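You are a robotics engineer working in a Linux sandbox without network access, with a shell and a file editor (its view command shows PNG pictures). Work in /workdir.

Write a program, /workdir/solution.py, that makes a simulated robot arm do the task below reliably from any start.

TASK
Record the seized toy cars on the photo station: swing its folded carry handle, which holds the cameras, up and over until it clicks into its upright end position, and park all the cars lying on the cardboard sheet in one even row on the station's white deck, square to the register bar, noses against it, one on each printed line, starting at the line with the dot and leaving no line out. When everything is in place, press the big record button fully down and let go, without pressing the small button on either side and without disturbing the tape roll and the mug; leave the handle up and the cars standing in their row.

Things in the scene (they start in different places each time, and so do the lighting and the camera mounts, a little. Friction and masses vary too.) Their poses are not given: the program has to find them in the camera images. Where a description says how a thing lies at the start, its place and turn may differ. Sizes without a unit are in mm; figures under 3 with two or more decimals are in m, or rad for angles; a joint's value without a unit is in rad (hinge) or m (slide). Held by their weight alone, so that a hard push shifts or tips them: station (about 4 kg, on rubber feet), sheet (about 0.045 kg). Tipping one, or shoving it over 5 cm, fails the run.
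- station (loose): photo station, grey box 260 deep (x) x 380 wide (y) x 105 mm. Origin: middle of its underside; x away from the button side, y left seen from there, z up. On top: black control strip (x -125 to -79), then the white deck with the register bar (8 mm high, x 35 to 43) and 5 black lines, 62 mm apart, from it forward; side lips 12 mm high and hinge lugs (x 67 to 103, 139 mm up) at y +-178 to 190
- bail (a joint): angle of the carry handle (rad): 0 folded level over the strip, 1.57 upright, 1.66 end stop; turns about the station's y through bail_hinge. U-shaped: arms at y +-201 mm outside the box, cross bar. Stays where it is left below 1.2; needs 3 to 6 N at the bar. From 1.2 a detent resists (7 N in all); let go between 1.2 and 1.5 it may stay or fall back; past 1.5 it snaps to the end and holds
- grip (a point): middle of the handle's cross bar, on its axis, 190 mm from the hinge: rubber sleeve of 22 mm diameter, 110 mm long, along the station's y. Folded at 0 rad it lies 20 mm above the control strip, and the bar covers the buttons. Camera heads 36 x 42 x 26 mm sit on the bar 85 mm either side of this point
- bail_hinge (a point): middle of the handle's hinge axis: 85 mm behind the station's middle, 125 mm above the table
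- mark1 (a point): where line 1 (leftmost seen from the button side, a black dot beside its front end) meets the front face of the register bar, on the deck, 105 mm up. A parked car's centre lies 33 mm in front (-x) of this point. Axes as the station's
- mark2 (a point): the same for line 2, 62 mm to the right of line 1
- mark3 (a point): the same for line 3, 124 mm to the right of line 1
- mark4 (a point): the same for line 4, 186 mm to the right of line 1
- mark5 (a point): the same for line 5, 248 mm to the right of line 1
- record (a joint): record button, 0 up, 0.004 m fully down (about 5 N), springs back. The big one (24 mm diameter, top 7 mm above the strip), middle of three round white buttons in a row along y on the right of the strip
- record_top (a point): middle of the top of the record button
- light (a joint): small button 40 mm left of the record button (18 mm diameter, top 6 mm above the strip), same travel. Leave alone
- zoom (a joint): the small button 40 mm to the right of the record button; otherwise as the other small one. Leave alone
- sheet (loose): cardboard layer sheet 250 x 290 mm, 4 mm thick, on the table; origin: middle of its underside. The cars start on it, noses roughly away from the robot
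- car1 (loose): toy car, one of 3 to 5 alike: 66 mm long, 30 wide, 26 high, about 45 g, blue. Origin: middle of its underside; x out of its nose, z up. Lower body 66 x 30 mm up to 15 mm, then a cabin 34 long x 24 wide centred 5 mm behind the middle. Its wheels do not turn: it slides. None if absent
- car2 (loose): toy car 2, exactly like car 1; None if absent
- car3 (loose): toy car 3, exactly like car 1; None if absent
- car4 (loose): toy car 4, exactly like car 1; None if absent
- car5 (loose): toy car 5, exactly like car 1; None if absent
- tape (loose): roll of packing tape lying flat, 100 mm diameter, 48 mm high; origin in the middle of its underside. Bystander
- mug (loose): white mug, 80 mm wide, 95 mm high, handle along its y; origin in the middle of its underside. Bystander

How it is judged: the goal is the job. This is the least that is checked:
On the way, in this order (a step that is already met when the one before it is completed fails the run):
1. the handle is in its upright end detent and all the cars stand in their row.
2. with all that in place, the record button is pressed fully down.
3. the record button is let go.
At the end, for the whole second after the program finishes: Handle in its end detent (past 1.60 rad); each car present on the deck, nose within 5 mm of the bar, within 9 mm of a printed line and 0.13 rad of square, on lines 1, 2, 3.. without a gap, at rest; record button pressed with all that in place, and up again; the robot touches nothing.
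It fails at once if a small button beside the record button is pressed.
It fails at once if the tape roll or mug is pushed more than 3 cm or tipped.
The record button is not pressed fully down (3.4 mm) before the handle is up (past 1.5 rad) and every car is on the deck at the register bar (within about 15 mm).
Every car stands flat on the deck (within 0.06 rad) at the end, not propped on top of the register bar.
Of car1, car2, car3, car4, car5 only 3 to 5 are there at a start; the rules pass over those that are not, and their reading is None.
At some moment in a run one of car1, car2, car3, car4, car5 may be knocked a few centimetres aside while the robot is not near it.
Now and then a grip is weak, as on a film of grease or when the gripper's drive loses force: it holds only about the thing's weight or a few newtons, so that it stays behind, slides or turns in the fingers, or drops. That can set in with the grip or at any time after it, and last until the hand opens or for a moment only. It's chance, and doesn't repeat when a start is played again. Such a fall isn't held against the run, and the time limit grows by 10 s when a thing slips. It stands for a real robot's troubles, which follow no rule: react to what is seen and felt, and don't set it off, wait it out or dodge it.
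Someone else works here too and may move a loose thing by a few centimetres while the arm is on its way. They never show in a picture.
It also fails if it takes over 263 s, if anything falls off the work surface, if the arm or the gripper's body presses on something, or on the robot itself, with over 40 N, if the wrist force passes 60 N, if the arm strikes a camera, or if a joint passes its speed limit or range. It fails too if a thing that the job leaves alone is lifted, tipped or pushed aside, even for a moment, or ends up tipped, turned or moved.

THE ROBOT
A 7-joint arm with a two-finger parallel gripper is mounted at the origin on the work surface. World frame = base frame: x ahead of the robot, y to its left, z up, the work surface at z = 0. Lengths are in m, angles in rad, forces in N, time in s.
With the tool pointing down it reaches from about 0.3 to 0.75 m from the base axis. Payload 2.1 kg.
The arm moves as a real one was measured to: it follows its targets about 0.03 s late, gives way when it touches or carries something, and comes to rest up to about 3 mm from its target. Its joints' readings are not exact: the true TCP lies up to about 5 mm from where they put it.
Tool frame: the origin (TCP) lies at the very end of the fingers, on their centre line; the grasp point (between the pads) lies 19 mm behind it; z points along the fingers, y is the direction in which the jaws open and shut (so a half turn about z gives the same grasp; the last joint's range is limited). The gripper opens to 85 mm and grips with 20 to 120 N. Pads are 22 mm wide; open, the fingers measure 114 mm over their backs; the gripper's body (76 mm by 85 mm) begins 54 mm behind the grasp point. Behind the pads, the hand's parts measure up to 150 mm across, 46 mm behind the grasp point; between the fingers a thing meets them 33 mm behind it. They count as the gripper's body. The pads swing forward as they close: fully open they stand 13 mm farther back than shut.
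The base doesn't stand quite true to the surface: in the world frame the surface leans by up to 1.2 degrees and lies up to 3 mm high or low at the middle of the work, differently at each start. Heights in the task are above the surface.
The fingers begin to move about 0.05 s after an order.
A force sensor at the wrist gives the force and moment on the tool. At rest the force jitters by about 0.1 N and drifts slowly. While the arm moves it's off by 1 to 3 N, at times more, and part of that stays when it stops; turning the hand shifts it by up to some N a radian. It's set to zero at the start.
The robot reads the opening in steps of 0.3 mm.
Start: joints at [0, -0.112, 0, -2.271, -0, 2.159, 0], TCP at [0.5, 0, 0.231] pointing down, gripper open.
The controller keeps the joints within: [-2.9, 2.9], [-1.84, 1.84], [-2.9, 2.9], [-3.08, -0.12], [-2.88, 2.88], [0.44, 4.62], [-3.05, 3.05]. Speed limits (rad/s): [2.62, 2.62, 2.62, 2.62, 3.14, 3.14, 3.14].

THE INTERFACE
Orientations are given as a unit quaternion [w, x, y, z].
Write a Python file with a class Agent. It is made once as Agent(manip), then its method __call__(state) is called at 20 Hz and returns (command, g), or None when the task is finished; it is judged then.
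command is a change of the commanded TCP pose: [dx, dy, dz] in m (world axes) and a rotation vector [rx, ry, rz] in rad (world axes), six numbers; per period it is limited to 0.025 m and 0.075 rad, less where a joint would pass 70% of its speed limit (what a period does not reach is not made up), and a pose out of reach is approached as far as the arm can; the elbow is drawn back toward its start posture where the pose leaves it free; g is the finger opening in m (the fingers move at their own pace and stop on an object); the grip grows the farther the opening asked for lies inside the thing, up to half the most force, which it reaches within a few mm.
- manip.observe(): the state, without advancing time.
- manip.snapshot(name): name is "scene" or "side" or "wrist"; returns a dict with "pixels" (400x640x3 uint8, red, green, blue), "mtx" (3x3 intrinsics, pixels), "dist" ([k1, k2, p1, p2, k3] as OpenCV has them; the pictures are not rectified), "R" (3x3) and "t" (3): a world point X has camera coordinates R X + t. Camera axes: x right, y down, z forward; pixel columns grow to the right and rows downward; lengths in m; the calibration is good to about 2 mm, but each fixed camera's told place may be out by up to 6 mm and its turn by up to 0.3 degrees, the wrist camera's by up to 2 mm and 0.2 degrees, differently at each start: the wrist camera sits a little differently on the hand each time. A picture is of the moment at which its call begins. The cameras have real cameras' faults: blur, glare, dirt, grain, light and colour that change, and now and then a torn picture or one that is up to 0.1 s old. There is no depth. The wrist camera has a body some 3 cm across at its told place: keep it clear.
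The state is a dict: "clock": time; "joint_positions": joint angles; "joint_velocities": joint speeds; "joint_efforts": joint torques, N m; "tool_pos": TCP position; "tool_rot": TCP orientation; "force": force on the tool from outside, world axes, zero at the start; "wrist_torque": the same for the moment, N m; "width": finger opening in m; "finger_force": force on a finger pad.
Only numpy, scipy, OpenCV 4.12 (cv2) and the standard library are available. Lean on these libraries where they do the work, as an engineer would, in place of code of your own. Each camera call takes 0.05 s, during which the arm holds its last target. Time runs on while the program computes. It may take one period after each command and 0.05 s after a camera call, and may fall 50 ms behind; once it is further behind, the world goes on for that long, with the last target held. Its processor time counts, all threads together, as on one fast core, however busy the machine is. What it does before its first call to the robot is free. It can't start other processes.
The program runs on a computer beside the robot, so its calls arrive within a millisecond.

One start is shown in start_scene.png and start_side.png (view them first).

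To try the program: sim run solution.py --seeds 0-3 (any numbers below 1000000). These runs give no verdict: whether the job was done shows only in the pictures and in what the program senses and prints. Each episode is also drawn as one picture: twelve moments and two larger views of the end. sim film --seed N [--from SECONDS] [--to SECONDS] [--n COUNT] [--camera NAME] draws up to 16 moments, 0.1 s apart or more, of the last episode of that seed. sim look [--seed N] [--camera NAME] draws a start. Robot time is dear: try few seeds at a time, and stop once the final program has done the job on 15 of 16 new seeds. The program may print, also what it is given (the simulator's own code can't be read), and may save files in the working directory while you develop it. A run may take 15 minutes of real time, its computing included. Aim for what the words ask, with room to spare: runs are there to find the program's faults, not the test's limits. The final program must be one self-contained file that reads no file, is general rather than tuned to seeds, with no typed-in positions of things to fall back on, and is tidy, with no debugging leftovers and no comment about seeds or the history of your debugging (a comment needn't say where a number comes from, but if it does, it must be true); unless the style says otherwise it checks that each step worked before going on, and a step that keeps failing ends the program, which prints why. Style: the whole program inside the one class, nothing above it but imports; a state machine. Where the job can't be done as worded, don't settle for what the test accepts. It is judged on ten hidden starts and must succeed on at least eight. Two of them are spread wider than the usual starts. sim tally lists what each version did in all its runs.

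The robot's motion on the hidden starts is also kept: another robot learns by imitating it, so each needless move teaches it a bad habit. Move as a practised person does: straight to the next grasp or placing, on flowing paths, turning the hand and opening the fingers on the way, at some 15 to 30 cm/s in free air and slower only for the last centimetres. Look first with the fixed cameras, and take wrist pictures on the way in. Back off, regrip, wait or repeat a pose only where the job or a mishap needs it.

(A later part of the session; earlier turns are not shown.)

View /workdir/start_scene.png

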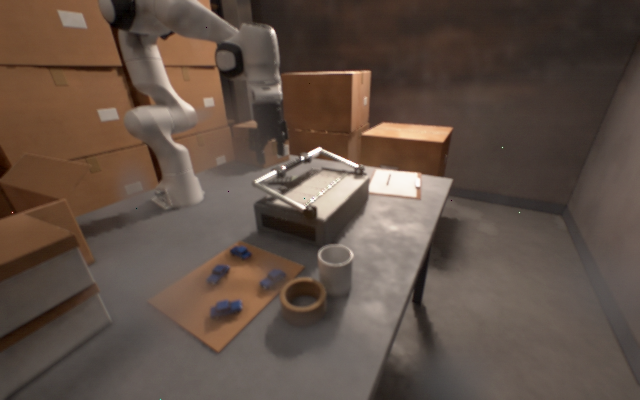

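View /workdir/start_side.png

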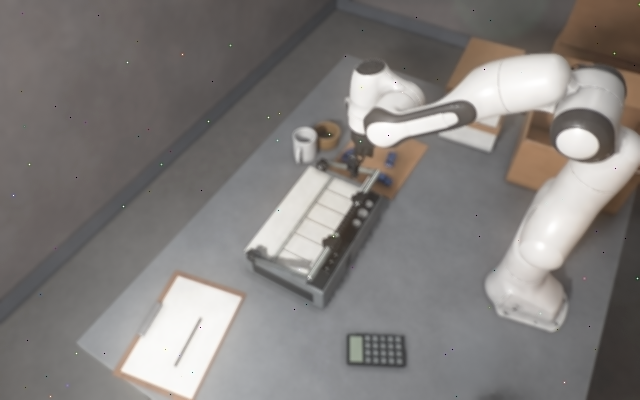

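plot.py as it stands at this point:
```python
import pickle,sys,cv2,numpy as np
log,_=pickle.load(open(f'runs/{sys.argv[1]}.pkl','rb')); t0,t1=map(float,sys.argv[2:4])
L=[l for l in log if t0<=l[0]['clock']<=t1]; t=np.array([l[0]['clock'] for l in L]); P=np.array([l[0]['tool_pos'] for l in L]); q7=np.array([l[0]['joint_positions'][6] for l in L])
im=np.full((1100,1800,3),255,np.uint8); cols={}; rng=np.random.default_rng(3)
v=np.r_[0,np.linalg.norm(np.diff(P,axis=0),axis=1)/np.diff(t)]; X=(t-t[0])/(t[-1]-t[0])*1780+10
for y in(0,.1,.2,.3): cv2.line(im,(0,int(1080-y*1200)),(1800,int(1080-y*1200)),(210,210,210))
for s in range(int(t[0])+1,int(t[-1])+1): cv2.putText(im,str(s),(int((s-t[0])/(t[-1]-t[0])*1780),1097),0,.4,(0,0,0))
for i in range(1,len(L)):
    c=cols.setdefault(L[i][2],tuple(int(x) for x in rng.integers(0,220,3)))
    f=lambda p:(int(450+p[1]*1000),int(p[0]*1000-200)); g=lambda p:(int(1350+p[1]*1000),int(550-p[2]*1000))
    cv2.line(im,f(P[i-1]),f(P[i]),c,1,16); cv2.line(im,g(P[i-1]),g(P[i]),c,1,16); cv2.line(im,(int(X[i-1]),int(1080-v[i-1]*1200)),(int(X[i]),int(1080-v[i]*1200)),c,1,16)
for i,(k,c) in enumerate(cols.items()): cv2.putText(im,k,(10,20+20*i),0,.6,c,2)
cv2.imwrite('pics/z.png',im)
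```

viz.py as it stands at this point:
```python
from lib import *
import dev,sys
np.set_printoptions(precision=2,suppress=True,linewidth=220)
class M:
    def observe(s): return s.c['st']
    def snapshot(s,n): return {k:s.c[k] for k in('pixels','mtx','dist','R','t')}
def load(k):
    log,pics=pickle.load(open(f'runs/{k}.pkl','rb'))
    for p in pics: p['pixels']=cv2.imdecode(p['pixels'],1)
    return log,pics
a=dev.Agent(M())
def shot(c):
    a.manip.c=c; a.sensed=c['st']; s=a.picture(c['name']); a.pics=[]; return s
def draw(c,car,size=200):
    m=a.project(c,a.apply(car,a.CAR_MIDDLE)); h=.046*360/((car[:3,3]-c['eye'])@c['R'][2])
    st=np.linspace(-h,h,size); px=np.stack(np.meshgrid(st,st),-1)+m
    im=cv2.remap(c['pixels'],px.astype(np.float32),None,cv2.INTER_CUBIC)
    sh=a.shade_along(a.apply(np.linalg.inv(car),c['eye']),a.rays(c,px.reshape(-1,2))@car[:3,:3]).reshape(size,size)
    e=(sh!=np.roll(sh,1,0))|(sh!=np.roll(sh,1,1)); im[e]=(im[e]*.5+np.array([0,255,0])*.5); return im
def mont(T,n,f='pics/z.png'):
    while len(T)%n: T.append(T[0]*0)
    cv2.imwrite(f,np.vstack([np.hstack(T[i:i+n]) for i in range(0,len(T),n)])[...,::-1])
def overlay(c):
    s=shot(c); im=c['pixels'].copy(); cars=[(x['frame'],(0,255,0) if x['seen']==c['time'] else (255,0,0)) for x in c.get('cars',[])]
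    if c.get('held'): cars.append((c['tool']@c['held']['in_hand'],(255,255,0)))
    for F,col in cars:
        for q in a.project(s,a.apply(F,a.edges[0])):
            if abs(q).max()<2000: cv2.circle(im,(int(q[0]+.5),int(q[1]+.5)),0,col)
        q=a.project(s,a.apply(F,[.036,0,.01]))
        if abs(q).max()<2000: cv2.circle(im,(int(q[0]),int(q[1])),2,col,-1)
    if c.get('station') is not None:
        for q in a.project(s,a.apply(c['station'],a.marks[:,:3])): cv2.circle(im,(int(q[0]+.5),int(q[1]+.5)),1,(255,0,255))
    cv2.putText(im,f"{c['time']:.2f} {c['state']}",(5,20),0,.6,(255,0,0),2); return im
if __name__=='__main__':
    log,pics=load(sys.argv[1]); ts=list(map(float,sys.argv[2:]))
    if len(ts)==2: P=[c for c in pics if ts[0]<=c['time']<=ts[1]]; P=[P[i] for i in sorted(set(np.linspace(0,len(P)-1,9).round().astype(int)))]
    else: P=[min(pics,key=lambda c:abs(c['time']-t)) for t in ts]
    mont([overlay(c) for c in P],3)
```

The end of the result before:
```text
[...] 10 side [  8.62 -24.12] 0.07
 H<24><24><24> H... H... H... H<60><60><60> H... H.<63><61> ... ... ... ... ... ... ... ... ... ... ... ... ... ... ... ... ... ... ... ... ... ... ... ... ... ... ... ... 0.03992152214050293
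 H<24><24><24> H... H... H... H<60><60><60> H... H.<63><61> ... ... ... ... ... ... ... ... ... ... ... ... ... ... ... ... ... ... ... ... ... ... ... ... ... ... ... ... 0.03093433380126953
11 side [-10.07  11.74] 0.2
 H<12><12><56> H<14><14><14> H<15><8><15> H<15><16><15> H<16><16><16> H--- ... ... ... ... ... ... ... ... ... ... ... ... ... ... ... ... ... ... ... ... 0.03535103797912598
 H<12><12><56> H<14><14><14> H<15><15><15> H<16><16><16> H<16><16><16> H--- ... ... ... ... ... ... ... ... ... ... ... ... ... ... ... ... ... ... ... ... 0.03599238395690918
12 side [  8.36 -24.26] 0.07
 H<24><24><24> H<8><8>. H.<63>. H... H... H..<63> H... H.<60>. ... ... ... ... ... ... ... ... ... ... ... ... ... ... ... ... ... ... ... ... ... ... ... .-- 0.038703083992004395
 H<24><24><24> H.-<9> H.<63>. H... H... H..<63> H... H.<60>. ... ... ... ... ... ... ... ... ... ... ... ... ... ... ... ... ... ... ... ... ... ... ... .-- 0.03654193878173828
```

```bash
cd /workdir && sed -n 1,16p runs/11.txt | cut -c1-100;  python3 viz.py 11 1.9 2.2 2.5 3.2 3.25 6
```

View /workdir/pics/z.png

```text
1 0.00 handle seen at 0.200 1.297
1 0.00 station [ 0.535  0.286 -0.   ] -0.106 (([ 0.71  -0.178] 0.050 0.095) ([ 0.764 -0.301] 0.052 0
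1 0.00 -> reach_handle
1 0.00 plan (0 0) slack 1.671 len 0.401 rooms [89.5 14.4] goal [ 0.434  0.297  0.139 -0.001 -0.012 -
2 1.00 look ([531.4 279.3   6.4] -0.111 False 0.190) (( [ 465.7 -110.3   17. ] -0.815 0 0.977 1.463 
2 1.45 look ([529.8 280.6   7. ] -0.108 True 0.180) (( [ 468.1 -110.9   17. ] -0.814 0 1.000 1.463 S
2 2.02 look ([529.6 280.5   6.4] -0.108 True 0.190) () 3
2 2.23 look ([528.6 280.5   6.3] -0.105 True 0.200) () 3
2 2.42 look ([528.8 278.3   3.9] -0.103 True 0.200) () 3
2 3.12 look None () 3
1 3.12 -> grip_handle
1 3.52 -> swing_handle
2 3.52 swing 0.206 [13.   0.  -1.8] tan 0.884 give [ 0.768 -0.076 -0.154] 20.945 22.168
2 3.58 swing 0.218 [12.8  0.3 -1.7] tan 1.085 give [ 1.516 -0.133 -0.316] 20.945 22.260
2 3.62 swing 0.236 [11.6  1.1 -5.5] tan -2.618 give [ 2.243 -0.143 -0.486] 20.945 22.100
2 3.67 swing 0.260 [ 9.6  0.4 -6.2] tan -3.486 give [ 2.817 -0.177 -0.635] 20.945 22.116
```

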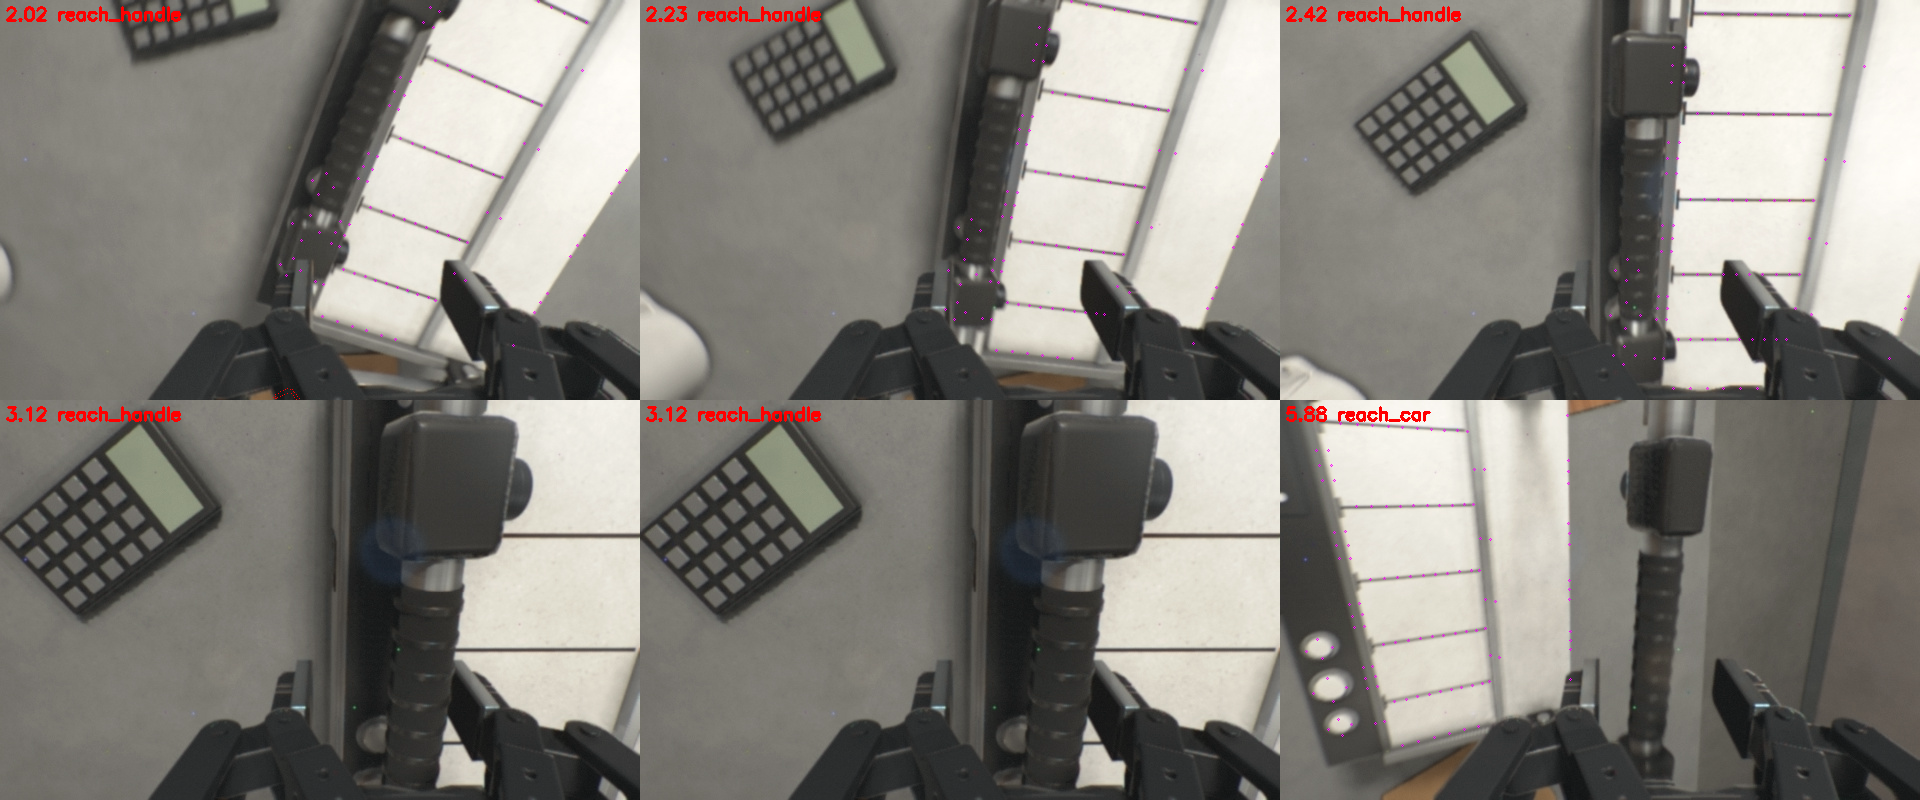

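```bash
cd /workdir && cat > gaps.py <<'E'
import pickle,sys,numpy as np
for k in sys.argv[1:]:
    log,pics=pickle.load(open(f'runs/{k}.pkl','rb')); t=np.array([l[0]['clock'] for l in log]); P=np.array([l[0]['tool_pos'] for l in log])
    print(k,'end %.1f'%t[-1],[(round(t[i],2),round(d,2),log[i][2][:7],round(np.linalg.norm(P[i]-P[i-1])/(t[i]-t[i-1]),2) if i else 0) for i,d in enumerate(np.diff(t).tolist()) if d>.102 or .052<d<.098].__repr__().replace('np.float64','').replace("'",''))
E
python3 gaps.py 11 12; python3 plot.py 12 0 15
```

View /workdir/pics/z.png

```text
11 end 32.8 [((0.0), 0.7, survey, 0), ((1.45), 0.18, reach_h, (0.23)), ((5.42), 0.15, swing_h, (0.02)), ((18.48), 0.18, carry, (0.25)), ((29.36), 0.15, set_dow, (0.02))]
12 end 43.2 [((0.0), 0.78, survey, 0), ((3.38), 0.15, reach_h, (0.01)), ((5.98), 0.15, swing_h, (0.01)), ((6.43), 0.15, reach_c, (0.29)), ((15.38), 0.15, reach_c, (0.33)), ((23.83), 0.22, reach_c, (0.31)), ((37.9), 0.15, carry, (0.28)), ((38.1), 0.15, carry, (0.15)), ((39.65), 0.15, set_dow, (0.03)), ((40.3), 0.25, inspect, (0.25))]
```

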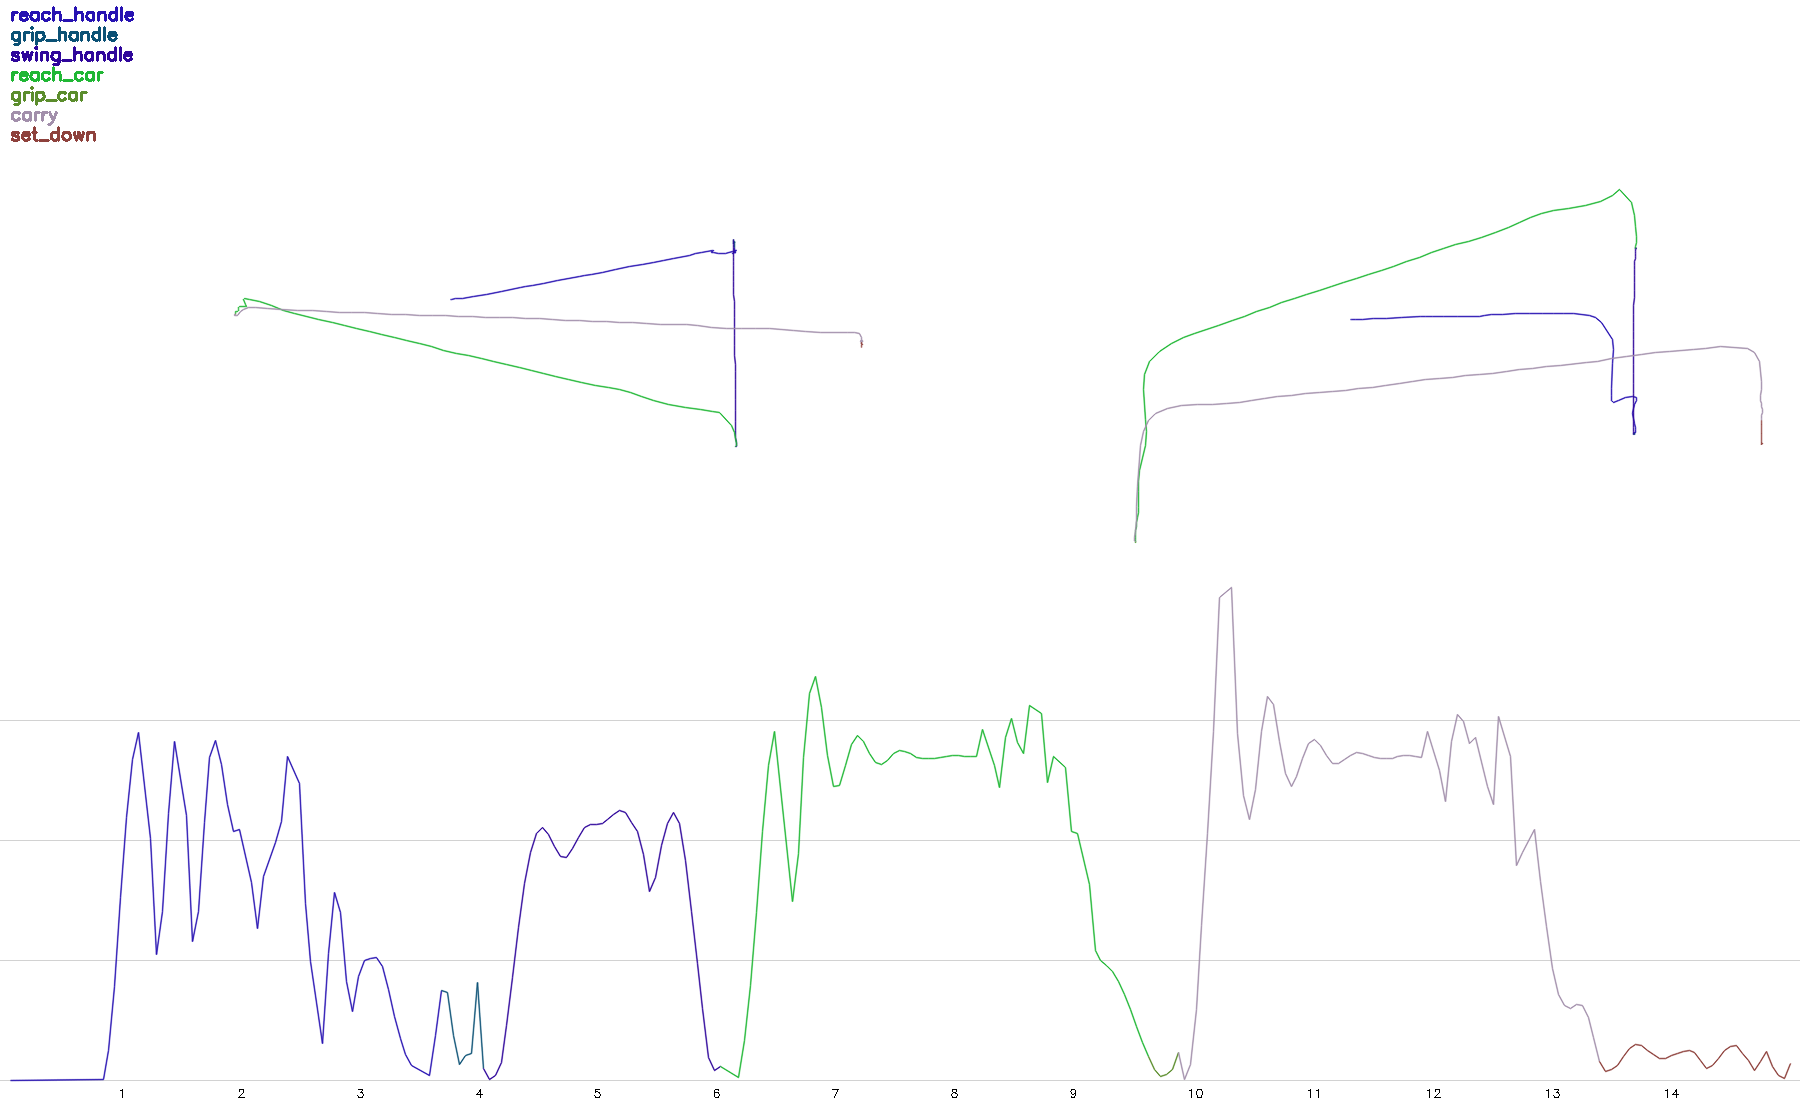

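```bash
cd /workdir && python3 - <<'E'
from viz import *
log,pics=load(12)
print([round(p['time'],2) for p in pics])
for l in log:
    s=l[0]
    if 9.7<s['clock']<15: print(f"{s['clock']:.2f} w{s['width']*1e3:.1f} f{s['finger_force']:.0f} z{s['tool_pos'][2]*1e3:.0f} a{l[1][2]*1e3:.0f} F{s['force'][2]:.1f}",end=' | ')
E
python3 viz.py 12 10.18 11.93 12.73 19.63 21.43 22.23
```

View /workdir/pics/z.png

```text
[0.0, 0.11, 0.62, 1.08, 1.38, 1.93, 2.13, 2.33, 2.53, 3.38, 3.43, 5.98, 6.03, 6.43, 8.18, 8.58, 8.78, 8.98, 10.18, 11.93, 12.33, 12.53, 12.73, 15.38, 17.58, 17.98, 18.18, 18.38, 19.63, 21.43, 21.83, 22.03, 22.23, 23.83, 26.1, 26.5, 26.7, 26.9, 28.1, 30.0, 30.4, 30.6, 30.8, 32.35, 34.3, 34.5, 34.7, 34.9, 36.05, 37.45, 37.9, 38.1, 38.3, 39.65, 39.7, 40.1, 40.35, 40.95, 41.15, 41.35, 41.9, 43.2]
9.73 w34.8 f0 z8 a7 F-0.0 | 9.78 w28.0 f59 z8 a7 F9.5 | 9.83 w27.7 f60 z9 a7 F0.3 | 9.88 w27.7 f60 z9 a10 F-0.7 | 9.93 w27.7 f60 z9 a14 F-1.7 | 9.98 w27.7 f60 z12 a21 F-4.1 | 10.03 w28.9 f30 z19 a30 F-3.8 | 10.08 w29.5 f13 z29 a41 F-3.7 | 10.13 w29.5 f13 z44 a61 F-4.4 | 10.18 w29.5 f12 z64 a85 F-6.0 | 10.28 w29.5 f12 z104 a107 F1.7 | 10.33 w29.5 f12 z118 a120 F1.1 | 10.38 w29.5 f12 z129 a129 F1.2 | 10.43 w29.5 f12 z137 a136 F0.0 | 10.48 w29.5 f12 z142 a140 F0.1 | 10.53 w29.5 f12 z144 a143 F1.1 | 10.58 w29.5 f12 z145 a145 F-1.2 | 10.63 w29.5 f12 z146 a147 F-2.2 | 10.68 w29.5 f12 z146 a148 F-1.9 | 10.73 w29.5 f12 z148 a150 F-2.3 | 10.78 w29.5 f12 z149 a151 F-1.9 | 10.83 w29.5 f12 z151 a153 F-1.0 | 10.88 w29.5 f12 z153 a154 F-1.8 | 10.93 w29.5 f12 z155 a156 F0.3 | 10.98 w29.5 f12 z156 a157 F-1.0 | 11.03 w29.5 f12 z157 a159 F-0.4 | 11.08 w29.5 f12 z159 a160 F-2.3 | 11.13 w29.5 f12 z160 a162 F-2.2 | 11.18 w29.5 f12 z161 a163 F-1.6 | 11.23 w29.5 f12 z163 a165 F0.9 | 11.28 w29.5 f12 z165 a166 F-1.5 | 11.33 w29.5 f12 z167 a167 F-0.3 | 11.38 w29.5 f12 z169 a169 F0.4 | 11.43 w29.5 f12 z170 a170 F0.5 | 11.48 w29.5 f12 z172 a172 F-1.2 | 11.53 w29.5 f12 z173 a173 F-0.3 | 11.58 w29.5 f12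 z174 a175 F0.2 | 11.63 w29.5 f12 z175 a176 F-0.6 | 11.68 w29.5 f12 z177 a178 F-0.6 | 11.73 w29.5 f12 z178 a179 F-1.7 | 11.78 w29.5 f12 z180 a181 F-1.6 | 11.83 w29.5 f12 z182 a182 F-1.8 | 11.88 w29.5 f12 z183 a184 F0.0 | 11.93 w29.5 f12 z185 a186 F-0.7 | 12.03 w29.5 f12 z187 a189 F-2.1 | 12.08 w29.5 f12 z189 a191 F-1.2 | 12.13 w29.5 f12 z191 a193 F0.7 | 12.18 w29.5 f12 z194 a195 F0.2 | 12.23 w29.5 f12 z196 a196 F0.7 | 12.28 w29.5 f12 z197 a198 F1.3 | 12.33 w29.5 f12 z199 a200 F-0.2 | 12.43 w29.5 f12 z201 a202 F-1.9 | 12.48 w29.5 f12 z202 a203 F-0.9 | 12.53 w29.5 f12 z203 a203 F0.8 | 12.63 w29.5 f12 z202 a197 F1.3 | 12.68 w29.5 f12 z197 a190 F1.8 | 12.73 w29.5 f12 z189 a178 F2.2 | 12.83 w29.5 f12 z169 a166 F-1.6 | 12.88 w29.5 f12 z161 a160 F-1.9 | 12.93 w29.5 f12 z154 a154 F-1.7 | 12.98 w29.5 f12 z150 a149 F-0.9 | 13.03 w29.5 f12 z146 a145 F-0.3 | 13.08 w29.5 f12 z143 a142 F-0.3 | 13.13 w29.5 f12 z140 a138 F0.2 | 13.18 w29.5 f12 z137 a135 F-0.8 | 13.23 w29.5 f12 z134 a133 F-0.8 | 13.28 w29.5 f12 z132 a132 F-0.7 | 13.33 w29.5 f12 z130 a131 F-0.5 | 13.38 w29.5 f12 z129 a130 F-0.8 | 13.43 w29.5 f12 z129 a129 F-0.2 | 13.48 w29.5 f12 z129 a128 F-0.2 | 13.53 w29.5 f12 z129 a127 F-0.8 | 13.58 w29.5 f12 z128 a126 F-1.1 | 13.63 w29.5 f12 z126 a125 F-0.6 | 13.68 w29.5 f12 z125 a124 F-0.4 | 13.73 w29.5 f12 z123 a123 F-0.6 | 13.78 w29.5 f12 z122 a122 F0.0 | 13.83 w29.5 f12 z121 a120 F-0.3 | 13.88 w29.5 f12 z120 a119 F-0.5 | 13.93 w29.5 f12 z119 a118 F-0.4 | 13.98 w29.5 f12 z118 a117 F-0.3 | 14.03 w29.5 f12 z117 a116 F-0.1 | 14.08 w29.5 f12 z116 a115 F-0.3 | 14.13 w29.5 f12 z115 a114 F-0.4 | 14.18 w29.5 f12 z114 a113 F0.5 | 14.23 w29.5 f13 z113 a112 F1.0 | 14.28 w29.5 f12 z112 a111 F1.3 | 14.33 w29.5 f12 z112 a109 F1.6 | 14.38 w29.5 f12 z111 a108 F1.6 | 14.43 w29.8 f12 z110 a107 F1.3 | 14.48 w29.8 f12 z108 a106 F0.8 | 14.53 w29.8 f12 z107 a105 F1.0 | 14.58 w29.8 f14 z106 a104 F7.0 | 14.63 w29.8 f10 z106 a105 F1.1 | 14.68 w29.8 f10 z106 a105 F0.9 | 14.73 w29.8 f9 z106 a105 F0.9 | 14.78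 w29.8 f9 z106 a106 F0.2 | 14.83 w28.6 f60 z107 a106 F-0.5 | 14.88 w28.6 f60 z107 a106 F1.3 | 14.93 w28.6 f60 z107 a106 F2.7 | 14.98 w34.5 f0 z107 a106 F0.1 |
```

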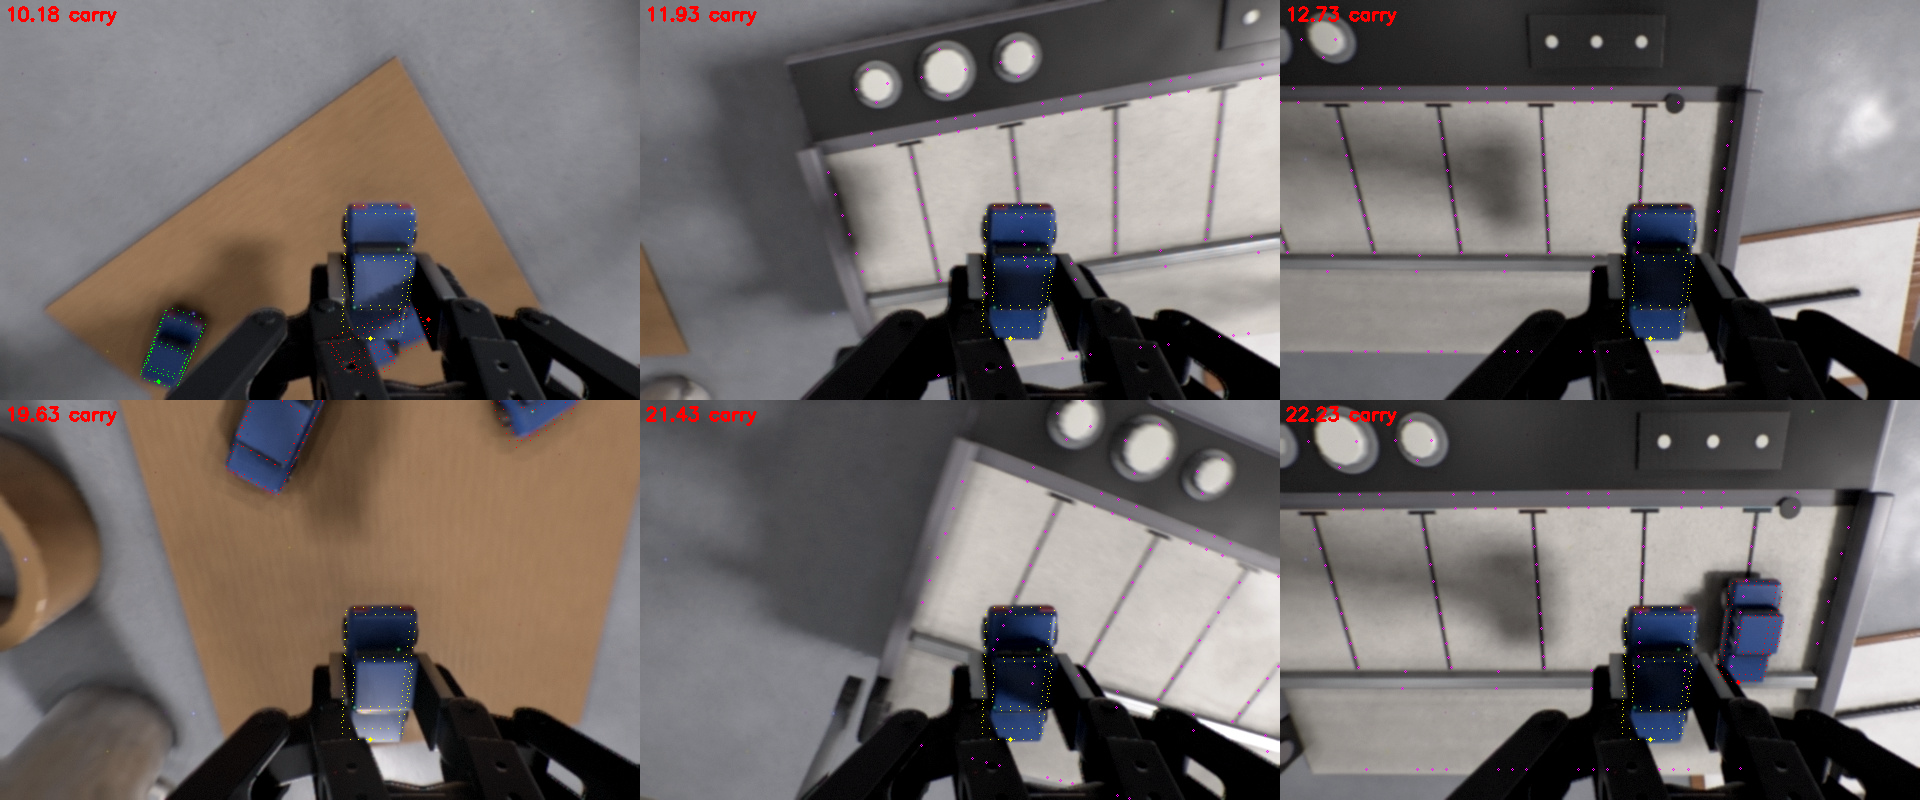

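```bash
cd /workdir && cat > prof.py <<'E'
from viz import *
import cProfile,pstats,copy
log,pics=load(int(sys.argv[1])); W=[c for c in pics if c['name']=='wrist' and 'cars' in c]
a.note=lambda *x,**k:None; a.report=lambda *x:None; a.keep=lambda *x:None
S=[c['station'] for c in W if c['station'] is not None and c['time']>6]
a.station=a.last_station=S[0]; a.handle=1.66; a.handle_up=True; a.yard=np.array([.55,-.3,0])
pr=cProfile.Profile(); out=[]
for p,c in zip(W,W[1:]):
    if c['time']<6: continue
    a.cars=copy.deepcopy([dict(x) for x in c['cars']]); a.held=copy.deepcopy(c['held']); a.manip.c=c; a.sensed=c['st']
    for x in a.cars:
        x['seen']=-1
        if x['slot'] is not None and c['state']!='carry' and x is a.cars[-1]: x['certainty']=.7
    cars=copy.deepcopy(a.cars)
    t=time.process_time(); a.look(); out.append((round(c['time'],1),int((time.process_time()-t)*1e3)))
    a.cars=cars; pr.enable(); a.look(); pr.disable()
print(out); pstats.Stats(pr).sort_stats('cumtime').print_stats(28)
E
OMP_NUM_THREADS=1 OPENBLAS_NUM_THREADS=1 python3 prof.py 12 | cut -c1-900
```

```text
[(6.4, 639), (8.2, 35), (8.6, 34), (8.8, 27), (9.0, 22), (10.2, 24), (11.9, 540), (12.3, 52), (12.5, 55), (12.7, 50), (15.4, 72), (17.6, 17), (18.0, 19), (18.2, 23), (18.4, 19), (19.6, 21), (21.4, 60), (21.8, 68), (22.0, 62), (22.2, 54), (23.8, 81), (26.1, 14), (26.5, 17), (26.7, 22), (26.9, 18), (28.1, 79), (30.0, 52), (30.4, 63), (30.6, 57), (30.8, 61), (32.4, 66), (34.3, 15), (34.5, 15), (34.7, 15), (34.9, 14), (36.0, 14), (37.5, 13), (37.9, 48), (38.1, 54), (38.3, 62), (40.1, 87), (40.4, 88), (41.0, 57), (41.1, 52), (41.4, 43)]
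         289357 function calls in 2.364 seconds

   Ordered by: cumulative time
   List reduced from 291 to 28 due to restriction <28>

   ncalls  tottime  percall  cumtime  percall filename:lineno(function)
       45    0.002    0.000    2.363    0.053 /workdir/dev.py:871(look)
       24    0.001    0.000    1.057    0.044 /workdir/dev.py:1083(see_station)
       24    0.033    0.001    1.056    0.044 /workdir/dev.py:1019(fit_station)
       48    0.275    0.006    0.790    0.016 /workdir/dev.py:1004(vote_station)
       45    0.004    0.000    0.769    0.017 /workdir/dev.py:1342(see_cars)
       96    0.078    0.001    0.570    0.006 /workdir/dev.py:974(mark_responses)
       80    0.108    0.001    0.531    0.007 /workdir/dev.py:1195(fit_outline)
       60    0.002    0.000    0.389    0.006 /workdir/dev.py:1266(fit_resting)
       45    0.074    0.002    0.362    0.008 /workdir/dev.py:850(picture)
       45    0.039    0.001    0.203    0.005 /workdir/dev.py:1171(blue_blobs)
     2064    0.174    0.000    0.193    0.000 /workdir/dev.py:884(project)
        6    0.000    0.000    0.161    0.027 /workdir/dev.py:1275(identify)
       20    0.001    0.000    0.157    0.008 /workdir/dev.py:1438(see_held_car)
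     1364    0.014    0.000    0.150    0.000 /workdir/dev.py:897(sample)
      165    0.006    0.000    0.129    0.001 {built-in method builtins.sum}
      384    0.039    0.000    0.120    0.000 /workdir/dev.py:981(<genexpr>)
     1364    0.120    0.000    0.120    0.000 {remap}
      560    0.030    0.000    0.112    0.000 /workdir/dev.py:903(in_view)
      161    0.006    0.000    0.112    0.001 /workdir/dev.py:1310(exposure)
     7473    0.111    0.000    0.111    0.000 {method 'reduce' of 'numpy.ufunc' objects}
     7071    0.081    0.000    0.081    0.000 {method 'astype' of 'numpy.ndarray' objects}
       63    0.081    0.001    0.081    0.001 {GaussianBlur}
```

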